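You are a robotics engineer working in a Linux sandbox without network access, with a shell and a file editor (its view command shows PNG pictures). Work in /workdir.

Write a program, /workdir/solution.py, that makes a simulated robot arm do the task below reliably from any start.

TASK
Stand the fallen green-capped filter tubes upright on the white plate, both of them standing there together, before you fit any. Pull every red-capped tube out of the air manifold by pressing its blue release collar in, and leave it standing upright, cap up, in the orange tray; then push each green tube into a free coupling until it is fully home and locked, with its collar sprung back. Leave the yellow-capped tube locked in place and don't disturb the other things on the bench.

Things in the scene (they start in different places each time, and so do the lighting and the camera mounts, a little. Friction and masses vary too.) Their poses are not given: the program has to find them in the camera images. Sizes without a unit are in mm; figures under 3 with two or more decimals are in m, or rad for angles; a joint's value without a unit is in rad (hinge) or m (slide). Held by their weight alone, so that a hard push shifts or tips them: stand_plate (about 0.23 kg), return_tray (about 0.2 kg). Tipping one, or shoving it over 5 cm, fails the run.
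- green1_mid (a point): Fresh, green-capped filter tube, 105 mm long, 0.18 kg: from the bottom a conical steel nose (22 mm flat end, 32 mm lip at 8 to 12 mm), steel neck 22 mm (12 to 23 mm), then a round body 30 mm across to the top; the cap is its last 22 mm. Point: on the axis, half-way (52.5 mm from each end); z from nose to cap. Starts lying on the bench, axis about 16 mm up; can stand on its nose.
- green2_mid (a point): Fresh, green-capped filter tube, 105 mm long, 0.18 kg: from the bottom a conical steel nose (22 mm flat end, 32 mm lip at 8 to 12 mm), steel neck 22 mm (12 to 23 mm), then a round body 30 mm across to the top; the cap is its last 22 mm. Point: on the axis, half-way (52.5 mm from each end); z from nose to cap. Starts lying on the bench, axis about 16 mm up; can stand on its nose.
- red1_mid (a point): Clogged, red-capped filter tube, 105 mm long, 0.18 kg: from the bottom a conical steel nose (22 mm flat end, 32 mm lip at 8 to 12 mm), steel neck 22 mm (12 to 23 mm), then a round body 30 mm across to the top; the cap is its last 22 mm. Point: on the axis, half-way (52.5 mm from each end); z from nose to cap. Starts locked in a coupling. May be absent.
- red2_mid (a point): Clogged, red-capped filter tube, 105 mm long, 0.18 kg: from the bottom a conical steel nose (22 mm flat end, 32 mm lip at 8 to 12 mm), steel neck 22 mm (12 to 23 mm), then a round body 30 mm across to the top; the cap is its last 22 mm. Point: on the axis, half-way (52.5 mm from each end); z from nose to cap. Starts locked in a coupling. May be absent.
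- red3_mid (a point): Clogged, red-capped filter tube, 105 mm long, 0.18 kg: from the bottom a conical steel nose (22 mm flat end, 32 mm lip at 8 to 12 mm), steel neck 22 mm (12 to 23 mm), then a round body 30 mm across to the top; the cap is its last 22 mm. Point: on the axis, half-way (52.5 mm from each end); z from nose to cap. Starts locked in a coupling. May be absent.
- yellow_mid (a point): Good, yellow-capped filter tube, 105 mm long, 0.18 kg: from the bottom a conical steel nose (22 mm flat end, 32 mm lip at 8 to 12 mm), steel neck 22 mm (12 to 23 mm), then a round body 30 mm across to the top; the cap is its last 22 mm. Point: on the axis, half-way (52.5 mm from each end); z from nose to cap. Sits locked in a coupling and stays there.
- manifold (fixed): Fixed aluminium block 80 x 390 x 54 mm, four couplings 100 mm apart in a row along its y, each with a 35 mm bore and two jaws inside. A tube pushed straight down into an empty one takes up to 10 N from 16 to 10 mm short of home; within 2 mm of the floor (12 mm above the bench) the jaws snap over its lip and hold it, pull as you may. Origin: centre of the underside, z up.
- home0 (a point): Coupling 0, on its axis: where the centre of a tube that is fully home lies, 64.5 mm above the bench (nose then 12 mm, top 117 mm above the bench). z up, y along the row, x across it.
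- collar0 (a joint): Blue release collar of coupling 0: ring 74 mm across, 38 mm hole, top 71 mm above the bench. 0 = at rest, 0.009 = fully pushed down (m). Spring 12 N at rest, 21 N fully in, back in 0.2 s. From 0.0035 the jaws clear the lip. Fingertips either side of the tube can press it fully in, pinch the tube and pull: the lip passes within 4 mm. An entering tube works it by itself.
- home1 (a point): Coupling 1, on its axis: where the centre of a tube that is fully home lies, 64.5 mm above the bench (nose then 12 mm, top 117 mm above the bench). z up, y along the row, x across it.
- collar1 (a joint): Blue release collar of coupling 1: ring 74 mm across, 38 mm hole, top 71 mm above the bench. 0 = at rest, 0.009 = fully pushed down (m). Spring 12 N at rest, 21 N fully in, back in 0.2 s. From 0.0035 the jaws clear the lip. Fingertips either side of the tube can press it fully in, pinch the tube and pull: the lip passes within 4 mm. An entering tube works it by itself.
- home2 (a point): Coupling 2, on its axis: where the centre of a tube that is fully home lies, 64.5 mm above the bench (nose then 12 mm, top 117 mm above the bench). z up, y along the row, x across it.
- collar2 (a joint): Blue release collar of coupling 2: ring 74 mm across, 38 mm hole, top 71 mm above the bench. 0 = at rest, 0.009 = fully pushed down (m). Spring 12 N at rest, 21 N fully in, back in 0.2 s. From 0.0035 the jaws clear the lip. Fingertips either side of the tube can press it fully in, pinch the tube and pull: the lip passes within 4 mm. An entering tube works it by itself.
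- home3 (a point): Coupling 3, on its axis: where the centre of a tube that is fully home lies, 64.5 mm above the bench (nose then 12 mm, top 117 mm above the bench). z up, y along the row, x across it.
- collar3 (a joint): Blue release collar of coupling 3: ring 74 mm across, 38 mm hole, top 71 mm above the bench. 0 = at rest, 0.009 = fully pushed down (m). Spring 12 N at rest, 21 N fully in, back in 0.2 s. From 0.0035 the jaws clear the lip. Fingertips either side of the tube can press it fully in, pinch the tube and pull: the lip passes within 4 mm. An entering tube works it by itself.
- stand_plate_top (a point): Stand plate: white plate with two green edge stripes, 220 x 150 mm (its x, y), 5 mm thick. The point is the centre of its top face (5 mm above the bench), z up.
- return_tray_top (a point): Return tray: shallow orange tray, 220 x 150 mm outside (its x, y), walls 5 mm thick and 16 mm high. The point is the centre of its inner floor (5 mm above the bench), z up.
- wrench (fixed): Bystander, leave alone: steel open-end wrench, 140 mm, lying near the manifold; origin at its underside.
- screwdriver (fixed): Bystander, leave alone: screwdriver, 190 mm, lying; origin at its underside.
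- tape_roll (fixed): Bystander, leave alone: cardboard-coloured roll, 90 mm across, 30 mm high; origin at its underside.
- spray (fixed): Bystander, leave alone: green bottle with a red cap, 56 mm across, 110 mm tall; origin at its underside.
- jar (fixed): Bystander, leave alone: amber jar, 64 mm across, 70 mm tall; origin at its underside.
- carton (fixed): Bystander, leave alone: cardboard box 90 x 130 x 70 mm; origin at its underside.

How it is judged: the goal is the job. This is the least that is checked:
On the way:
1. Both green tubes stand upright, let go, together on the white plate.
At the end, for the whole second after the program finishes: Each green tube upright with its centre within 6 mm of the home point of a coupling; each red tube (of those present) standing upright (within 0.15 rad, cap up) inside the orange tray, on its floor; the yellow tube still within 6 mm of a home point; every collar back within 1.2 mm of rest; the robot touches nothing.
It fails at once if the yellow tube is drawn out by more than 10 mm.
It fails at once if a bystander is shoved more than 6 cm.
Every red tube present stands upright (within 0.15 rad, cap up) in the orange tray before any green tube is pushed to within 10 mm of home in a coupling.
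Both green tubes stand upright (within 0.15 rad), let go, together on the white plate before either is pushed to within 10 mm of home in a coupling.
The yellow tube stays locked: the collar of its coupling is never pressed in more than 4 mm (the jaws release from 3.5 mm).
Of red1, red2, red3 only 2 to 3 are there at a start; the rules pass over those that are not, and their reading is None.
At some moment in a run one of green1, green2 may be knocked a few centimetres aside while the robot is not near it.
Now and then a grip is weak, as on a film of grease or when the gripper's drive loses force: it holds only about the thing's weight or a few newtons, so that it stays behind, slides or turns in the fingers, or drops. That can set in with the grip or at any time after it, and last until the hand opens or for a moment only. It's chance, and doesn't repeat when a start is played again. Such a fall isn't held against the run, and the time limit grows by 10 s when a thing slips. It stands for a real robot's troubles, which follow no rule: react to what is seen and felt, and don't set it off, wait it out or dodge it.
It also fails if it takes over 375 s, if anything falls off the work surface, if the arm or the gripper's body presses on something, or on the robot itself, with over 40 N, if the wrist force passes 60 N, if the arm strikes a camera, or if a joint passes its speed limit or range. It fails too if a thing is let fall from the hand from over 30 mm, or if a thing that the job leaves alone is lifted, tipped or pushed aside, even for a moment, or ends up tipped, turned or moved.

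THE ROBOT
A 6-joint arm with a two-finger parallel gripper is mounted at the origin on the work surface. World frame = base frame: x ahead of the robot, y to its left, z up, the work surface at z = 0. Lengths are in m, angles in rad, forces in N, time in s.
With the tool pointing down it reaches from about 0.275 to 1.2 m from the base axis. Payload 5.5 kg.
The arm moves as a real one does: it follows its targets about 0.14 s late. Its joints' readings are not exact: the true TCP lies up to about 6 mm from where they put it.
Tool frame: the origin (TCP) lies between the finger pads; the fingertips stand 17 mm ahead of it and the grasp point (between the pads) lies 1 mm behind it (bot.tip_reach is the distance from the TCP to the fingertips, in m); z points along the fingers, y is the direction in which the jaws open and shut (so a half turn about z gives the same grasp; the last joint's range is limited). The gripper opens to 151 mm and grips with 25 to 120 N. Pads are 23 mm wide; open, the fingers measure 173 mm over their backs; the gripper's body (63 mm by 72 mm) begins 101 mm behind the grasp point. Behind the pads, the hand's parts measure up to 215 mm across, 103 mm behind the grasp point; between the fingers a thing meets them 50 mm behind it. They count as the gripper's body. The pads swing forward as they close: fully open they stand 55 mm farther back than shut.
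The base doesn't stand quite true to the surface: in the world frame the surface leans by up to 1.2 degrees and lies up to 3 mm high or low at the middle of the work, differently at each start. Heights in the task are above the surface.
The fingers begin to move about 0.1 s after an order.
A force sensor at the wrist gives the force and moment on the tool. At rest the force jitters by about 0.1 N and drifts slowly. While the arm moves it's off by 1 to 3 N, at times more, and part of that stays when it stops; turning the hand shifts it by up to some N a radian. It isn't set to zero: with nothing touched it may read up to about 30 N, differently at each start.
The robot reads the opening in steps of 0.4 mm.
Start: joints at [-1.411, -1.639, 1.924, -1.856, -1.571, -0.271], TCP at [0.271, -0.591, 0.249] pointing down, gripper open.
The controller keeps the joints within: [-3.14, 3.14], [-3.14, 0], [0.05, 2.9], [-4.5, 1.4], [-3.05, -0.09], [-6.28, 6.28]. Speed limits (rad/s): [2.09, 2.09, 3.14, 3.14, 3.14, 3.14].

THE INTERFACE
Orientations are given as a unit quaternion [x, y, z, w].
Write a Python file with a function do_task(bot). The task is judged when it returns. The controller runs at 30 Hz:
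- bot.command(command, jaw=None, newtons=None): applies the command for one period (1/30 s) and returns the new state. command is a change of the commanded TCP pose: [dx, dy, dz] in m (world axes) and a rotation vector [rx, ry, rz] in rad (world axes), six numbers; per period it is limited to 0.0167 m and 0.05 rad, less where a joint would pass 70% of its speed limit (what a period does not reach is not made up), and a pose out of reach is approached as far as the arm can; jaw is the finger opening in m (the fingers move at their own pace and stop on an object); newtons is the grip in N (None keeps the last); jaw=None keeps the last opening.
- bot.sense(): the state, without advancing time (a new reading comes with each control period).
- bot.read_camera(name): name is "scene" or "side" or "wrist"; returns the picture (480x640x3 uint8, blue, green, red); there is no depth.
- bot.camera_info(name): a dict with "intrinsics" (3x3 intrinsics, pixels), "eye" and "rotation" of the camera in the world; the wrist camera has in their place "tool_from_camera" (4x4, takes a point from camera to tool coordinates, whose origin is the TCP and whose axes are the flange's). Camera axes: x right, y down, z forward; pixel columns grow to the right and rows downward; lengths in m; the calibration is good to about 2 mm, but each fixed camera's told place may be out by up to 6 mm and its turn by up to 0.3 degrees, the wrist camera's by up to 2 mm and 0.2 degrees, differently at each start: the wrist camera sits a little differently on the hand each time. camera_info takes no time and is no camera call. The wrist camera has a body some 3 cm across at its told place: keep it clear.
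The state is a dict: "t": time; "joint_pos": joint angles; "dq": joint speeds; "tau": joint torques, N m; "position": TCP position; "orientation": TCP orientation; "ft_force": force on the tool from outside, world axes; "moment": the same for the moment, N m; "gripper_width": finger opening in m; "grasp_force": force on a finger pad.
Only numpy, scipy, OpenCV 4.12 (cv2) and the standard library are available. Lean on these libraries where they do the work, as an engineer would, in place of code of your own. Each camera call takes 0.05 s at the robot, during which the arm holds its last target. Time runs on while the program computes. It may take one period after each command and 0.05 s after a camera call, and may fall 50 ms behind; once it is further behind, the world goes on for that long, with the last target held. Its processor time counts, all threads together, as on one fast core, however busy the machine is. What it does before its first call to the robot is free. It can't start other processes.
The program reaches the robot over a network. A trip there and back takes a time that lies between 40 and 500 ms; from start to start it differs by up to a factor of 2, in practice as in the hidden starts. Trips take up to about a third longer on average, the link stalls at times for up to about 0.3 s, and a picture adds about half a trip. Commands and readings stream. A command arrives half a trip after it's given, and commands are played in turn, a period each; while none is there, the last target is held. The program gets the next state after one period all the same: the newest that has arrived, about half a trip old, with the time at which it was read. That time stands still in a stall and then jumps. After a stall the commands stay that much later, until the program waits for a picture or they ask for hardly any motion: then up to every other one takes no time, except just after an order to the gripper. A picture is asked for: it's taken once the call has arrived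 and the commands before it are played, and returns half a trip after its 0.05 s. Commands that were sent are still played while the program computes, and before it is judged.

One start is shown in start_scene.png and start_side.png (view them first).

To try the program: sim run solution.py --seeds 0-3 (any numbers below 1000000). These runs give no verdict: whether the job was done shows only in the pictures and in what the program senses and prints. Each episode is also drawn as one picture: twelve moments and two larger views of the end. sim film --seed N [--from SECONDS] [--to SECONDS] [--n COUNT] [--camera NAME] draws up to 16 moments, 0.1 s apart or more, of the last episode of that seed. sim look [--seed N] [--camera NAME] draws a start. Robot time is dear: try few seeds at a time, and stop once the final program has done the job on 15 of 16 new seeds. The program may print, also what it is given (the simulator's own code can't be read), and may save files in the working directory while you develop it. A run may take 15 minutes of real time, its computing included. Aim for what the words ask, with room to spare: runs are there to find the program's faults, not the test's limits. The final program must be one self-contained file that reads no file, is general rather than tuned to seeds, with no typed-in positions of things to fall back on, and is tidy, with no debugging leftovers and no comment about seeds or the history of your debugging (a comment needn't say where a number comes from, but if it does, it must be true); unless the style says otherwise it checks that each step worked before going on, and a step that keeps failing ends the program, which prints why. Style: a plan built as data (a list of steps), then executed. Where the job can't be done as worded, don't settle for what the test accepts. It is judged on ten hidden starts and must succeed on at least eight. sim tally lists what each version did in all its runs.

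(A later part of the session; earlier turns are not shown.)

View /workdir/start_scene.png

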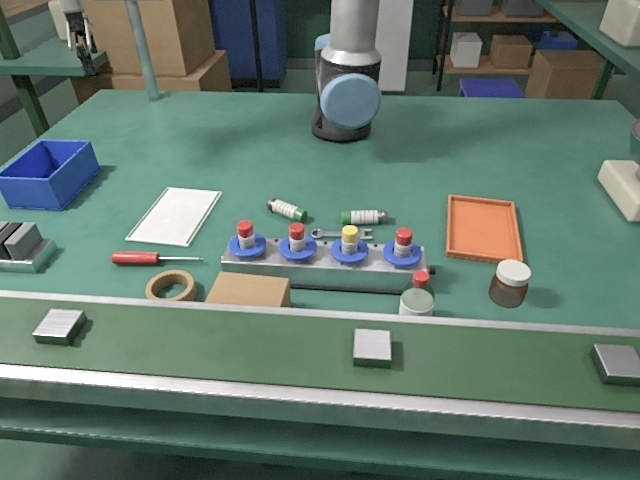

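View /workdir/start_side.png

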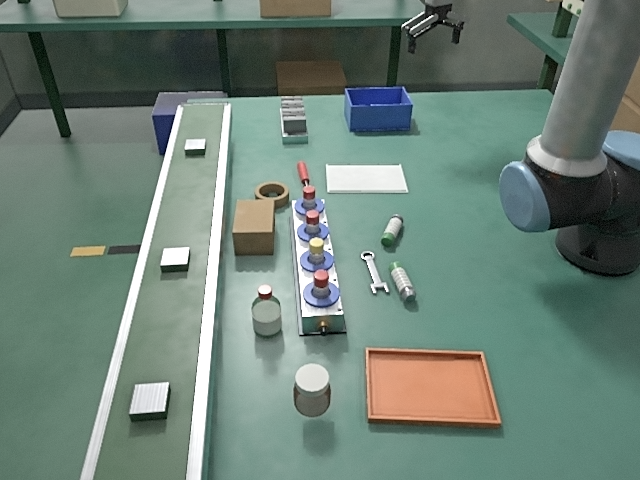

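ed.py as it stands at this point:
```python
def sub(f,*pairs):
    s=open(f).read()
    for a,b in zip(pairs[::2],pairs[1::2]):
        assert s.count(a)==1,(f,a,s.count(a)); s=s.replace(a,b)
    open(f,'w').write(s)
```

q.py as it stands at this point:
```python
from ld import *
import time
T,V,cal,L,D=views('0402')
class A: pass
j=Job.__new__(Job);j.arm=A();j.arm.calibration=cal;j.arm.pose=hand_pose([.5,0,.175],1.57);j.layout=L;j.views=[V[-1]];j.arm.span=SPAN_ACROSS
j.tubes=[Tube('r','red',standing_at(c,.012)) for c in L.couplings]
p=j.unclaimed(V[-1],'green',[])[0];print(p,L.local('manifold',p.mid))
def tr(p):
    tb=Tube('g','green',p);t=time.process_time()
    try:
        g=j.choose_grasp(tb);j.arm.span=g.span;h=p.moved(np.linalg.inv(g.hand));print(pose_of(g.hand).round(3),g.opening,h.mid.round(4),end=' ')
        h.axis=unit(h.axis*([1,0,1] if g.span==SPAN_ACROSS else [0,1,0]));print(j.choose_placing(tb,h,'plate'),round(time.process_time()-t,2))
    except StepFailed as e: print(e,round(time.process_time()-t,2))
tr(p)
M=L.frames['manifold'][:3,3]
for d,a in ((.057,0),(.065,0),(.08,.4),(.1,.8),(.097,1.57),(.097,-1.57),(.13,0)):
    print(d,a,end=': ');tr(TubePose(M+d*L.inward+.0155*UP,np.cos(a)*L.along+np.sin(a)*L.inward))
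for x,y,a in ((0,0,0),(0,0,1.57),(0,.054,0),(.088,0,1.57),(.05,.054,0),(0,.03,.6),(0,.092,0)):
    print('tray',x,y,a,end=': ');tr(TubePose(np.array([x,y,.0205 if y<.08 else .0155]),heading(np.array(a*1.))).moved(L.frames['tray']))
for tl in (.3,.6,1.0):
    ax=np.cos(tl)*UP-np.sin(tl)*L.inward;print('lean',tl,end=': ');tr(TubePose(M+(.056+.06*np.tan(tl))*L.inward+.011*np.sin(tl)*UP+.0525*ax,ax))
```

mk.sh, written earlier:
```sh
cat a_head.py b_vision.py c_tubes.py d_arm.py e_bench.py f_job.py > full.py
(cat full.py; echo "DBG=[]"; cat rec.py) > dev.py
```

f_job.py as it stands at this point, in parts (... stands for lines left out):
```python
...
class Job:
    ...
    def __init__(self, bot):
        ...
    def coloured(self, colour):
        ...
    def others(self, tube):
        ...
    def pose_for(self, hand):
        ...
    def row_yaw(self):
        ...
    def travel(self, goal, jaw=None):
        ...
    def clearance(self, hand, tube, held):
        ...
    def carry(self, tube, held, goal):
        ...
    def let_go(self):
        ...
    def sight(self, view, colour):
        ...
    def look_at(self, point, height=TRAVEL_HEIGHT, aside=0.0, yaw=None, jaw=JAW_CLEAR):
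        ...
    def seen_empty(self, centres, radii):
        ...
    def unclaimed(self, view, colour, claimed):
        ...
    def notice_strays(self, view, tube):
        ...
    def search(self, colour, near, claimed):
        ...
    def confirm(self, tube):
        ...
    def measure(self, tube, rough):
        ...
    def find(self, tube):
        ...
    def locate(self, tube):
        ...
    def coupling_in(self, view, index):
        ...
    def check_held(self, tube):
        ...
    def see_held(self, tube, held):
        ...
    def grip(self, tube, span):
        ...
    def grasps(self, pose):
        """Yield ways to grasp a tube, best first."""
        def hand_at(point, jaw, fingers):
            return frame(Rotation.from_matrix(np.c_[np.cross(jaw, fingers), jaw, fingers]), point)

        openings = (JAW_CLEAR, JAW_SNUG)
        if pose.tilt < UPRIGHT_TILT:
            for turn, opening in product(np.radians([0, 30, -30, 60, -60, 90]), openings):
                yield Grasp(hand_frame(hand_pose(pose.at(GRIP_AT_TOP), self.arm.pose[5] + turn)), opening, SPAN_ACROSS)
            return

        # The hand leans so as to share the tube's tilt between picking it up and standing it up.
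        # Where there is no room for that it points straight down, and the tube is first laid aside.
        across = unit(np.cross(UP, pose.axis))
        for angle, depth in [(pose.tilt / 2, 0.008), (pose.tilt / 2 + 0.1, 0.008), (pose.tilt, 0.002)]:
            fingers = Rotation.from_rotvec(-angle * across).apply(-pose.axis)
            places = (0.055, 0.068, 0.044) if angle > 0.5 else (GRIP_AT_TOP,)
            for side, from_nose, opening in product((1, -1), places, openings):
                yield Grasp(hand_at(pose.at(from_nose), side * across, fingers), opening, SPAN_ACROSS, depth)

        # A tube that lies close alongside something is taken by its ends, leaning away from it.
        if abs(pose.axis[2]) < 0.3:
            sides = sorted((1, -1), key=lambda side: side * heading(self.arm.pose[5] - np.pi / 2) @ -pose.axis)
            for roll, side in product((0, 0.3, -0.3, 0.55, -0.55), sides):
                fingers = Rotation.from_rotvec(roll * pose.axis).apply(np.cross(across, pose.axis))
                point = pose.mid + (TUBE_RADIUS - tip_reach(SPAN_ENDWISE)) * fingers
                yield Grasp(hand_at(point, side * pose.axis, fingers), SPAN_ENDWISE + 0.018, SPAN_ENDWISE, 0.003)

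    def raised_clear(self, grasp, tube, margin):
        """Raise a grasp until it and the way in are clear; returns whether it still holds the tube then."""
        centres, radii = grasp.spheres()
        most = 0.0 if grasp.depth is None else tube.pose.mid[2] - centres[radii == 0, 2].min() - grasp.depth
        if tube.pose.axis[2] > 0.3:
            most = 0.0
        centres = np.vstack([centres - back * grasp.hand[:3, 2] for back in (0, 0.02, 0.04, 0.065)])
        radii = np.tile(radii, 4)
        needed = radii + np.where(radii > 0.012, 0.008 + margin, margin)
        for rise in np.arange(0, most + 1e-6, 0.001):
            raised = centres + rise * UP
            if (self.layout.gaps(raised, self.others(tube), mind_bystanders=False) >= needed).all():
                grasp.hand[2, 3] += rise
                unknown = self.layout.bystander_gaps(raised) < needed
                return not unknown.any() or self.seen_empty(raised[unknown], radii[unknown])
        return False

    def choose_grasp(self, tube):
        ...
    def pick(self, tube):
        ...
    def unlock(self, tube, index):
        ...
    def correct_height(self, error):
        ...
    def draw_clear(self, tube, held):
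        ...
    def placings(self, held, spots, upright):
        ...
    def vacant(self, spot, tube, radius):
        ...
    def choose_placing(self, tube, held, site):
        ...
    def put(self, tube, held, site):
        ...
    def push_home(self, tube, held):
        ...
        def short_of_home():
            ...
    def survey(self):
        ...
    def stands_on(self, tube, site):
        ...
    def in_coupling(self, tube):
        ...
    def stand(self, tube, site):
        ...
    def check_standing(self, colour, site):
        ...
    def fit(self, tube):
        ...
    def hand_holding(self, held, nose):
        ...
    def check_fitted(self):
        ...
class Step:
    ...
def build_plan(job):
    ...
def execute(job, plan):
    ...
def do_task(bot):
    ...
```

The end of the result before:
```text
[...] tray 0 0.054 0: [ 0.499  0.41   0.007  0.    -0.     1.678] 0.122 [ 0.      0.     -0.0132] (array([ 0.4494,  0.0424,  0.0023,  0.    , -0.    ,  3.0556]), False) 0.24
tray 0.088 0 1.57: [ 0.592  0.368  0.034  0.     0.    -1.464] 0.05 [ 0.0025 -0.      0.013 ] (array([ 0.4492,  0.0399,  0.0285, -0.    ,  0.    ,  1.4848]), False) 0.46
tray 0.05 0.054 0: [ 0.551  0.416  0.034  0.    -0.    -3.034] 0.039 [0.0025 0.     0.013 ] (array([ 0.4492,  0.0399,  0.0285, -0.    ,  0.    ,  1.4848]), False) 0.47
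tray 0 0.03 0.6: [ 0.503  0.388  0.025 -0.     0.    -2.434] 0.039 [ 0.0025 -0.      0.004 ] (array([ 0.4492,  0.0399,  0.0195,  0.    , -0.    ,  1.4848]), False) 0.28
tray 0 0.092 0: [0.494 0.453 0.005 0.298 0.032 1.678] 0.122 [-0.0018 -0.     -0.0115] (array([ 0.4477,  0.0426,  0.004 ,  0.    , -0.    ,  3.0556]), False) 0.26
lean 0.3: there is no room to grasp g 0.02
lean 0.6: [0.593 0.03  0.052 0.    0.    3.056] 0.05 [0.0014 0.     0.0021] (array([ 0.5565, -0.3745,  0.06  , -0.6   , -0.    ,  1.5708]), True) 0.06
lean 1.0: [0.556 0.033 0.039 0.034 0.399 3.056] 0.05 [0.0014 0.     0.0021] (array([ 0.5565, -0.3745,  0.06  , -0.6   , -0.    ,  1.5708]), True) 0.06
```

```bash
cd /workdir; python3 - <<'E'
from ed import sub
F='f_job.py'
sub(F,"if angle > 0.5 else (GRIP_AT_TOP,)","if angle > 0.5 else (GRIP_AT_TOP, CAP_MIDDLE)",
"""        # A tube that lies close alongside something is taken by its ends, leaning away from it.
        if abs(pose.axis[2]) < 0.3:
            sides = sorted((1, -1), key=lambda side: side * heading(self.arm.pose[5] - np.pi / 2) @ -pose.axis)
            for roll, side in product((0, 0.3, -0.3, 0.55, -0.55), sides):
                fingers = Rotation.from_rotvec(roll * pose.axis).apply(np.cross(across, pose.axis))
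                point = pose.mid + (TUBE_RADIUS - tip_reach(SPAN_ENDWISE)) * fingers
                yield Grasp(hand_at(point, side * pose.axis, fingers), SPAN_ENDWISE + 0.018, SPAN_ENDWISE, 0.003)
""","""        # Close alongside something, the hand leans away from it and takes the tube by its ends,
        # or else by its sides near whichever end is free.
        if abs(pose.axis[2]) > 0.3:
            return
        down = np.cross(across, pose.axis)
        for roll, side in product((0, 0.3, -0.3, 0.55, -0.55), (1, -1)):
            fingers = Rotation.from_rotvec(roll * pose.axis).apply(down)
            point = pose.mid + (TUBE_RADIUS - tip_reach(SPAN_ENDWISE)) * fingers
            yield Grasp(hand_at(point, side * pose.axis, fingers), SPAN_ENDWISE + 0.018, SPAN_ENDWISE, 0.003)
        for roll, from_nose, side in product((0, 0.15, -0.15, 0.3, -0.3), (0.055, 0.075, 0.035, 0.09), (1, -1)):
            jaw, fingers = Rotation.from_rotvec(roll * pose.axis).apply([side * across, down])
            yield Grasp(hand_at(pose.at(from_nose), jaw, fingers), JAW_SNUG, SPAN_ACROSS, 0.003 + 0.03 * abs(roll))
""",
"""        for rise in np.arange(0, most + 1e-6, 0.001):
            raised = centres + rise * UP
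""","""        jaw = grasp.hand[:3, 1]
        for rise in np.arange(0, most + 1e-6, 0.001)[:, None] * unit(UP - jaw[2] * jaw):
            raised = centres + rise
""","grasp.hand[2, 3] += rise","grasp.hand[:3, 3] += rise")
E
sh mk.sh 7; sed -i 's/(.08,.4),/(.08,.4),(.066,.2),(.066,-.2),(.075,-.4),(.087,.7),(.087,-.7),/' q.py; python3 q.py | head -14 | cut -c1-200;  python3 q.py | tail -3; time sim run dev.py --seeds 12,14,15,16 > o2.txt; cat o2.txt
```

```text
TubePose(mid=array([ 0.5598, -0.0667,  0.0155]), axis=array([0.2079, 0.9781, 0.    ]), score=np.float64(1.7489683032035828)) [-0.0992  0.0907  0.0155]
[ 0.56  -0.067  0.001  0.    -0.     2.932] 0.122 [-0.      0.     -0.0142] (array([ 0.4494,  0.0424,  0.0013,  0.    , -0.    ,  3.0556]), False) 0.24
0.057 0: [ 0.607  0.029  0.003 -0.026 -0.299  3.056] 0.122 [ 0.0012 -0.     -0.0134] (array([ 0.4506,  0.0423,  0.0021,  0.    , -0.    ,  3.0556]), False) 0.81
0.065 0: [ 0.599  0.03   0.005 -0.026 -0.299  3.056] 0.122 [ 0.0018  0.     -0.0115] (array([ 0.4512,  0.0423,  0.004 ,  0.    , -0.    ,  3.0556]), False) 0.27
0.08 0.4: [ 0.566  0.067  0.024  0.046 -0.143 -1.257] 0.039 [0.0375 0.     0.009 ] (array([ 0.4462,  0.0051,  0.0245,  0.    , -0.    ,  1.4848]), False) 0.46
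0.066 0.2: there is no room to grasp g 1.1
0.066 -0.2: there is no room to grasp g 1.1
0.075 -0.4: [ 0.573  0.017  0.025 -0.14  -0.265 -2.057] 0.039 [-0.0175  0.      0.01  ] (array([ 0.4509,  0.0599,  0.0255, -0.    ,  0.    ,  1.4848]), False) 1.08
0.087 0.7: [ 0.571  0.034  0.024 -0.642 -0.453 -0.957] 0.05 [-0.0039  0.      0.0074] (array([ 0.5565, -0.3665,  0.06  , -0.7854, -0.    ,  1.5708]), True) 0.06
0.087 -0.7: [ 0.559  0.02   0.024 -0.106 -0.106 -2.357] 0.039 [-0.0175  0.      0.009 ] (array([ 0.4509,  0.0599,  0.0245, -0.    ,  0.    ,  1.4848]), False) 0.47
0.1 0.8: [ 0.557  0.035  0.024 -0.594 -0.514 -0.857] 0.05 [-0.0039  0.      0.0074] (array([ 0.5565, -0.3665,  0.06  , -0.7854, -0.    ,  1.5708]), True) 0.06
0.097 1.57: [ 0.56   0.033  0.024 -0.068 -0.782 -0.087] 0.05 [-0.0039 -0.      0.0074] (array([ 0.5565, -0.3665,  0.06  , -0.7854, -0.    ,  1.5708]), True) 0.06
0.097 -1.57: [ 0.565  0.032  0.02  -0.    -0.     3.056] 0.05 [0.0025 0.     0.004 ] (array([ 0.4492,  0.0399,  0.0195, -0.    ,  0.    ,  1.4848]), False) 0.17
0.13 0: [ 0.529  0.038  0.024 -0.782  0.067 -1.657] 0.05 [-0.0039 -0.      0.0074] (array([ 0.5565, -0.3665,  0.06  , -0.7854, -0.    ,  1.5708]), True) 0.06
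lean 0.3: [0.612 0.028 0.093 0.013 0.149 3.056] 0.05 [0.0062 0.     0.041 ] (array([ 0.5565, -0.3745,  0.099 , -0.15  , -0.    ,  1.5708]), True) 0.05
lean 0.6: [0.593 0.03  0.052 0.    0.    3.056] 0.05 [0.0014 0.     0.0021] (array([ 0.5565, -0.3745,  0.06  , -0.6   , -0.    ,  1.5708]), True) 0.06
lean 1.0: [0.556 0.033 0.039 0.034 0.399 3.056] 0.05 [0.0014 0.     0.0021] (array([ 0.5565, -0.3745,  0.06  , -0.6   , -0.    ,  1.5708]), True) 0.06
seed 12: ran (252.06 s, 4.31 s of it while the program computed)
  peaks (forces smoothed over 0.04 s; joint_speed as a share of its limit): {'wrist_N': 51.31, 'joint_speed': 0.5}
  printed:
    KEY 0402
       cal [ 0.0155 -0.0097  0.9998 -0.0041] [-0.2398 -0.6019 -0.0819] {'manifold': array([0.6587, 0.0244, 1.4847]), 'plate': array([ 0.5016, -0.3773,  0.0503]), 'tray': array([0.5048, 0.3564, 0.1072])}
     16.2 s  done: survey the bench
       hover TubePose(mid=array([0.4856, 0.0885, 0.0155]), axis=array([ 0.0916, -0.9958,  0.    ]), score=np.float64(1.9201033592224122)) [-0.9546 -2.7705  0.    ] 2.02 0.05 [0.4858 0.0861 0.0235 0.7821 0.072  1.6625]
       touched True [ 0.0718 -0.2144 -9.1359]
       held [ 1.6308 -0.      5.0359] 0.4 1.9 1.23 [-2.1686 -0.5012 10.1895] 5.9 1.27
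       put [ 0.5565 -0.3721  0.0622 -0.7854  0.      1.5708] [-0.0797  0.0163  1.8795]
     40.5 s  done: stand green tube 1 on the plate
       hover TubePose(mid=array([ 0.56  , -0.0668,  0.0155]), axis=array([0.2023, 0.9793, 0.    ]), score=np.float64(1.7673243880271912)) [ 3.0971 -0.2305  0.    ] 1.75 0.122 [ 0.56   -0.0668  0.0013  0.     -0.      2.9379]
       touched True [  0.0141  -0.0225 -13.9303]
       put [ 0.4498  0.0424 -0.0018  0.      0.      3.0555] [-0.1738  0.055  -1.7784]
     62.8 s  stand green tube 2 on the plate: green tube 2 was laid aside, to be taken with a better grip
       hover TubePose(mid=array([0.448 , 0.0437, 0.0155]), axis=array([0.086 , 0.9963, 0.    ]), score=np.float64(1.9333536863327025)) [0.5605 2.0989 0.    ] 1.97 0.05 [ 0.4482  0.0462  0.0235 -0.7825  0.0675 -1.6569]
       touched True [ 0.1139  0.1944 -7.6627]
     78.5 s  stand green tube 2 on the plate: green tube 2 is not in the hand
       hover TubePose(mid=array([0.4484, 0.0432, 0.0155]), axis=array([0.0793, 0.9969, 0.    ]), score=np.float64(1.80736528635025)) [0.6372 2.5402 0.    ] 1.97 0.05 [ 0.4486  0.0456  0.0235 -0.7829  0.0623 -1.6502]
       touched True [ 0.1215  0.1916 -7.6886]
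       held [0.4916 0.     6.0446] -0.6 1.4 1.12 [-1.4964  0.0941  0.7493] -2.0 1.15
       put [ 0.4427 -0.38    0.0621 -0.     -0.7854 -3.1416] [-0.0031  0.1025 -1.2719]
    108.0 s  done: stand green tube 2 on the plate
    109.7 s  done: check the plate
       collar -0.6735207280289396 None [-10.4512   1.839   18.9165]
       held [ 1.1586  0.     14.1773] -0.2 -0.9 1.18 [ 0.0243  0.2884 -0.5934] 0.1 1.19
       held [ 1.1586  0.     14.1773] -0.2 -0.2 1.03 [ 0.1596  0.2614 -1.3967] -0.3 1.04
       put [ 0.5706  0.3634  0.0717 -0.     -0.     -3.1416] [-0.1771 -0.0455  0.6126]
    135.0 s  done: move red tube 1 to the tray
       collar 0.040474118477226706 None [-10.0951   0.56    18.4649]
       held [ 1.1508  0.     14.1578] -0.2 -1.3 1.13 [ 0.227   0.2975 -0.6984] 0.3 1.13
       held [ 1.1508  0.     14.1578] -0.3 -3.2 0.88 [-0.3222  0.0256 -9.4791] 1.3 0.91
       put [ 0.506   0.3564  0.0717 -0.     -0.     -3.1416] [-0.146  -0.0423  0.4559]
    158.9 s  done: move red tube 2 to the tray
       collar 0.11032240214640943 None [-10.4032  -0.9016  18.9371]
       held [ 1.1362 -0.     14.2077] 0.0 -0.1 1.15 [-0.1735  0.0884  0.7688] 0.4 1.16
       held [ 1.1362 -0.     14.2077] -0.4 -6.2 0.99 [ 1.5601  0.3877 -5.0699] 0.1 0.99
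       put [ 0.4413  0.3495  0.0717 -0.     -0.     -3.1416] [-0.1134 -0.0295  0.2641]
    181.9 s  done: move red tube 3 to the tray
    184.8 s  done: check the tray
    189.8 s  done: check the plate
       held [ 0.1298  0.     33.7815] -0.6 -1.6 1.27 [-0.8215 -0.2175  1.199 ] 0.9 1.28
       coupling [ 0.0382 -0.3066  0.    ]
       pushed -1.8392139030484442 [ 0.6553 -0.0258  0.0978] [-5.4118  2.6156 21.126 ]
    214.1 s  done: fit green tube 1
       held [ 0.1226  0.     33.8101] -0.4 -2.1 1.16 [-0.7491 -0.2778  1.8581] 1.4 1.18
       coupling [-0.3984  0.0647  0.    ]
       pushed -1.7343281892161464 [0.6634 0.0742 0.098 ] [-5.8164  0.8533 21.0487]
    240.3 s  done: fit green tube 2
    245.3 s  done: check the manifold
    249.8 s  done: check the tray
    the job is done
seed 14: stopped at 106.91 s: the force at the wrist passed 60 N (106.91 s, 2.42 s of it while the program computed)
  peaks (forces smoothed over 0.04 s; joint_speed as a share of its limit): {'wrist_N': 60.3, 'joint_speed': 0.49}
  printed:
    KEY 6215
       cal [ 0.0128 -0.0089  0.9999 -0.0046] [ 0.6371 -1.2488  0.2174] {'manifold': array([ 0.6732, -0.011 ,  1.6484]), 'plate': array([ 0.4956, -0.3781,  0.1395]), 'tray': array([0.4834, 0.3451, 0.0922])}
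     15.1 s  done: survey the bench
       hover TubePose(mid=array([ 0.4842, -0.1246,  0.0155]), axis=array([0.1641, 0.9865, 0.    ]), score=np.float64(1.882881271839142)) [0.5743 1.4363 0.    ] 1.94 0.05 [ 0.4846 -0.1221  0.0235 -0.7748  0.1289 -1.7356]
       touched True [ 0.1529  0.1424 -6.7106]
       held [-0.2757  0.      6.6582] 0.3 -1.9 1.28 [ 0.9363  0.1898 -1.5514] 0.2 1.28
       put [ 0.5453 -0.3717  0.062   0.2033 -0.7586 -2.8798] [-0.0801  0.1257 -0.7117]
     39.2 s  done: stand green tube 1 on the plate
       hover TubePose(mid=array([0.4937, 0.1167, 0.0155]), axis=array([ 0.2204, -0.9754,  0.    ]), score=np.float64(1.8800087571144104)) [-1.1901 -1.9489  0.    ] 1.95 0.05 [0.4943 0.1142 0.0235 0.7661 0.1731 1.793 ]
       touched True [ 0.0885 -0.1992 -7.8612]
       held [ 0.7149 -0.      5.925 ] 0.4 0.5 1.2 [-0.7369 -0.114   4.0668] 2.3 1.22
       put [ 0.4401 -0.3822  0.0622 -0.7586 -0.2033  1.8326] [-0.0687  0.0602  1.2443]
     64.7 s  done: stand green tube 2 on the plate
     66.2 s  done: check the plate
       collar 0.1728110771767738 None [-9.9645  2.2394 18.7197]
       held [ 1.0812  0.     14.2424] -0.4 -1.7 0.94 [-1.4085  0.0349 -6.2945] 2.5 0.95
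       held [ 1.0812  0.     14.2424] -0.4 -1.0 0.91 [-0.4371  0.1704  0.5914] 0.8 0.92
       put [0.5492 0.3511 0.0717 0.     0.     3.1416] [-0.1115 -0.0225  1.1586]
     88.0 s  done: move red tube 1 to the tray
       collar 0.012641248357869728 None [-10.2857   1.0733  19.0669]
       held [ 1.1212  0.     14.191 ] -4.2 -13.0 0.85 [-1.2935 -0.1103 -6.522 ] 2.4 0.92
    red tube 2 has shifted in the fingers
       held [1.1212 0.     2.7507] 0.1 0.6 0.77 [-2.6899 -0.19    8.5064] 1.7 0.8
seed 15: stopped at 375.01 s: out of time (375.01 s, 10.77 s of it while the program computed)
  peaks (forces smoothed over 0.04 s; joint_speed as a share of its limit): {'wrist_N': 55.16, 'joint_speed': 0.57}
  printed:
    KEY 4420
       cal [ 0.0054  0.015   0.9999 -0.0015] [0.2448 0.8666 0.0836] {'manifold': array([0.6697, 0.0166, 1.4527]), 'plate': array([ 0.498 , -0.3555,  0.0262]), 'tray': array([0.4863, 0.3683, 0.0604])}
     16.1 s  done: survey the bench
       hover TubePose(mid=array([0.4624, 0.1002, 0.0155]), axis=array([0.3285, 0.9445, 0.    ]), score=np.float64(1.9028265357017518)) [0.5717 1.9717 0.    ] 1.9 0.05 [ 0.4632  0.1026  0.0235 -0.7418  0.258  -1.9055]
       touched True [ 0.1661  0.1786 -7.8385]
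       held [0.6642 0.     5.9937] 0.6 -0.2 1.23 [ 0.6317  0.2478 -0.0429] -0.1 1.23
    green tube 2 has moved
       held [0.6642 0.     5.9937] 0.6 0.0 1.24 [ 0.6394  0.1841 -0.0444] -0.0 1.24
       put [ 0.5492 -0.354   0.0622 -0.     -0.7854 -3.1416] [-0.0044  0.0819 -0.7537]
     48.7 s  stand green tube 1 on the plate: green tube 1 does not stand on the plate yet
       held [ 0.1894  0.     33.8659] -2.4 -5.6 0.76 [-2.7221 -1.5649 17.6991] 14.6 0.88
    green tube 1 has shifted in the fingers
       held [-2.5327 -1.5649 51.565 ] 0.1 0.8 1.04 [11.7583  0.4717  2.3912] 13.5 1.01
       put [ 0.5376 -0.3525  0.1068 -0.     -0.2548 -3.1416] None
     76.2 s  stand green tube 1 on the plate: green tube 1 does not stand on the plate yet
       hover TubePose(mid=array([ 0.4985, -0.3456,  0.0205]), axis=array([-0.9928,  0.1198,  0.    ]), score=np.float64(1.6265816688537598)) [-2.7246 -0.6969  0.    ] 1.41 0.05 [ 0.496  -0.3453  0.0285 -0.0941 -0.7797 -0.12  ]
       touched True [-0.1326 -0.0535 -9.1466]
       held [ 1.3548 -0.      4.8608] 1.2 4.7 1.13 [-1.1298 -0.1671  7.5063] 2.7 1.16
       put [ 0.553  -0.3516  0.0619 -0.7854  0.      1.5708] [-0.0816  0.0314  1.9539]
     99.2 s  done: stand green tube 1 on the plate
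       hover TubePose(mid=array([ 0.5782, -0.1738,  0.0155]), axis=array([ 0.3113, -0.9503,  0.    ]), score=np.float64(1.909287190437317)) [-0.1833  0.1252  0.    ] 2.02 0.122 [ 0.5782 -0.1738  0.0013  0.     -0.      0.3166]
       touched True [  0.0212  -0.0209 -13.8313]
       put [ 0.4614  0.0413 -0.0017  0.      0.     -0.1181] [-0.1117  0.0469 -0.0866]
    120.6 s  stand green tube 2 on the plate: green tube 2 was laid aside, to be taken with a better grip
       hover TubePose(mid=array([0.461 , 0.0403, 0.0155]), axis=array([-0.1173, -0.9931,  0.    ]), score=np.float64(1.8895604252815246)) [-1.2744 -1.6144  0.    ] 1.95 0.05 [ 0.4607  0.0378  0.0235  0.78   -0.0921  1.4532]
       touched True [ 0.0229 -0.2117 -9.431 ]
       held [ 1.8891 -0.      4.886 ] 0.7 5.1 1.19 [-1.07    0.1915  5.2733] 2.0 1.22
       put [ 0.443  -0.3548  0.0623 -0.7854  0.      1.5708] [-0.068   0.0131  1.285 ]
    144.4 s  done: stand green tube 2 on the plate
    219.3 s  check the plate: green tube 1 is nowhere to be seen
    224.3 s  done: check the plate
       collar -0.6521179886147532 None [-9.6053  3.014  18.7131]
       held [ 1.052   0.     14.2264] -0.3 -1.7 1.04 [-0.1902  0.3603  0.1142] 0.6 1.05
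       held [ 1.052   0.     14.2264] -0.2 -0.9 0.97 [-0.2342  0.2982  0.2465] 0.6 0.98
       put [ 0.5522  0.3722  0.0717 -0.     -0.      3.1416] [-0.1113 -0.0194  0.5488]
    249.1 s  done: move red tube 1 to the tray
       collar -0.08391180512389018 None [-10.0467   2.3051  18.7176]
       held [ 1.0937  0.     14.18  ] -0.3 -3.4 1.01 [  0.885    0.4746 -13.2499] 0.2 0.95
       held [ 1.0937  0.     14.18  ] -0.4 -4.3 0.9 [-0.3672  0.3196 -9.5853] 0.8 0.85
       put [ 0.4874  0.3683  0.0717 -0.     -0.      3.1416] [-0.0746 -0.0114  0.4163]
    273.4 s  done: move red tube 2 to the tray
       collar 0.08919932441660283 None [-10.2598   0.8014  18.5105]
       held [ 1.0725  0.     14.149 ] -0.0 -0.5 1.09 [ 0.1318  0.191  -0.4138] 0.1 1.09
       held [ 1.0725  0.     14.149 ] -0.1 -1.0 0.91 [ 0.6085  0.3727 -2.0326] -0.2 0.91
       put [ 0.4225  0.3644  0.0716 -0.     -0.      3.1416] [-0.0951 -0.0101  0.2827]
    297.0 s  done: move red tube 3 to the tray
    299.7 s  done: check the tray
       held [ 0.1489  0.     33.8622] -2.3 -6.4 0.74 [11.5903 -1.0996 19.7104] 42.9 0.81
    green tube 1 has shifted in the fingers
       put [ 0.5532 -0.354   0.0847  0.      0.      3.1416] [ 1.2683 -1.4909 13.7031]
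    341.0 s  check the plate: green tube 1 does not stand on the plate yet
    353.8 s  check the plate: green tube 1 had to be stood up again
       held [ 0.1761  0.     33.8385] -2.2 -6.5 0.76 [-2.4729 -1.4362 16.5259] 14.2 0.86
    green tube 1 has shifted in the fingers
       held [-2.2968 -1.4362 50.3643] 0.6 4.6 1.05 [12.0149  0.5838  1.2467] 13.1 0.99
seed 16: ran (226.65 s, 5.95 s of it while the program computed)
  peaks (forces smoothed over 0.04 s; joint_speed as a share of its limit): {'wrist_N': 24.25, 'joint_speed': 0.53}
  printed:
    KEY 8308
       cal [ 0.0028 -0.0098  0.9999  0.0048] [ 1.0348 -0.5658  0.3532] {'manifold': array([ 0.6667, -0.0067,  1.5256]), 'plate': array([ 0.4792, -0.3676,  3.0977]), 'tray': array([0.4991, 0.3619, 0.0824])}
     15.1 s  survey the bench: not every tube can be seen
       cal [ 0.0002 -0.0099  1.      0.0064] [0.0367 0.0029 0.0125] {'manifold': array([ 0.6665, -0.0068,  1.5253]), 'plate': array([ 0.4793, -0.3668,  3.0977]), 'tray': array([0.499 , 0.3614, 0.0829])}
     31.8 s  survey the bench: not every tube can be seen
       cal [ 0.0026 -0.0094  1.      0.0048] [-0.0108 -0.0271 -0.0037] {'manifold': array([ 0.6667, -0.0067,  1.5254]), 'plate': array([ 0.4791, -0.3677,  3.0976]), 'tray': array([0.4991, 0.362 , 0.0823])}
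     49.1 s  survey the bench: not every tube can be seen
       cal [ 0.0036 -0.0097  0.9999  0.0041] [0.0067 0.007  0.0023] {'manifold': array([ 0.6667, -0.0067,  1.5254]), 'plate': array([ 0.4791, -0.3677,  3.0975]), 'tray': array([0.4991, 0.3619, 0.0823])}
     65.9 s  done: survey the bench
       hover TubePose(mid=array([0.4844, 0.0955, 0.0155]), axis=array([-0.3529,  0.9356,  0.    ]), score=np.float64(1.8785802364349364)) [0.2218 1.3398 0.    ] 1.86 0.05 [ 0.4835  0.0978  0.0235 -0.7349 -0.2772 -1.2101]
       touched True [ 0.0272  0.1903 -6.0136]
       held [-0.7847  0.      7.1844] 0.3 -0.3 1.19 [-0.2896 -0.6665  3.2371] 3.3 1.24
       put [ 0.429  -0.3624  0.062  -0.3927  0.6802  0.5236] [-0.0756  0.1078  1.1795]
     89.5 s  done: stand green tube 1 on the plate
       hover TubePose(mid=array([ 0.4876, -0.0952,  0.0155]), axis=array([-0.1379, -0.9904,  0.    ]), score=np.float64(1.8652298092842101)) [-0.9088 -0.5416  0.    ] 1.92 0.05 [ 0.4872 -0.0977  0.0235  0.7779 -0.1083  1.4324]
       touched True [ 0.0085 -0.2281 -7.6684]
       held [ 0.6203 -0.      6.1053] 0.5 2.2 1.08 [-1.9482 -0.4505  8.9199] 4.6 1.14
       put [ 0.534  -0.3662  0.0623 -0.7854  0.      1.5708] [-0.0609 -0.0057  1.6642]
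    116.2 s  done: stand green tube 2 on the plate
    122.5 s  done: check the plate
       collar -0.03570437454961106 None [-10.0338   2.4911  18.9543]
       held [ 1.086   0.     14.2046] -0.3 -0.9 1.16 [-0.8653 -0.2731  2.2673] 1.3 1.18
       held [ 1.086   0.     14.2046] -0.4 -1.5 1.01 [-0.6372 -0.1649  1.3034] 1.2 1.04
       put [0.565  0.3672 0.0717 0.     0.     3.1416] [-0.123  -0.0382  1.5642]
    144.9 s  done: move red tube 1 to the tray
       collar 0.268234007223922 None [-10.4924  -0.6299  18.6296]
       held [ 1.098   0.     14.1989] -0.2 -1.9 1.17 [ 0.2295  0.115  -1.1009] 0.3 1.18
       held [ 1.098   0.     14.1989] -0.6 -5.4 0.87 [ 0.989   0.3019 -3.7755] 0.6 0.88
       put [0.5002 0.3619 0.0717 0.     0.     3.1416] [-0.1167 -0.033   1.4229]
    165.8 s  done: move red tube 2 to the tray
    167.1 s  done: check the tray
    171.8 s  done: check the plate
       held [ 0.1301  0.     33.7991] -0.2 -0.1 1.11 [-0.8063 -0.6239  2.1084] 0.9 1.13
       coupling [ 0.2158 -0.3568  0.    ]
       pushed -2.2348947926474385 [ 0.6655 -0.0571  0.0974] [-5.3838  2.8172 21.322 ]
    193.4 s  done: fit green tube 1
       held [ 0.1479  0.     33.7963] -0.1 -4.4 1.02 [ 0.6006 -0.3242 -1.5018] 0.9 1.04
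       coupling [-0.1646 -0.0222  0.    ]
       pushed -1.8707607109285338 [0.6698 0.0432 0.0978] [-5.5957  1.5344 21.127 ]
    216.9 s  done: fit green tube 2
    221.4 s  done: check the manifold
    224.1 s  done: check the tray
    the job is done
seed 12 drawn, picture: /workdir/pics/film_16_12.png
seed 14 drawn, picture: /workdir/pics/film_16_14.png
seed 15 drawn, picture: /workdir/pics/film_16_15.png
seed 16 drawn, picture: /workdir/pics/film_16_16.png
4 run

real	5m38.877s
user	0m0.026s
sys	0m0.007s
```

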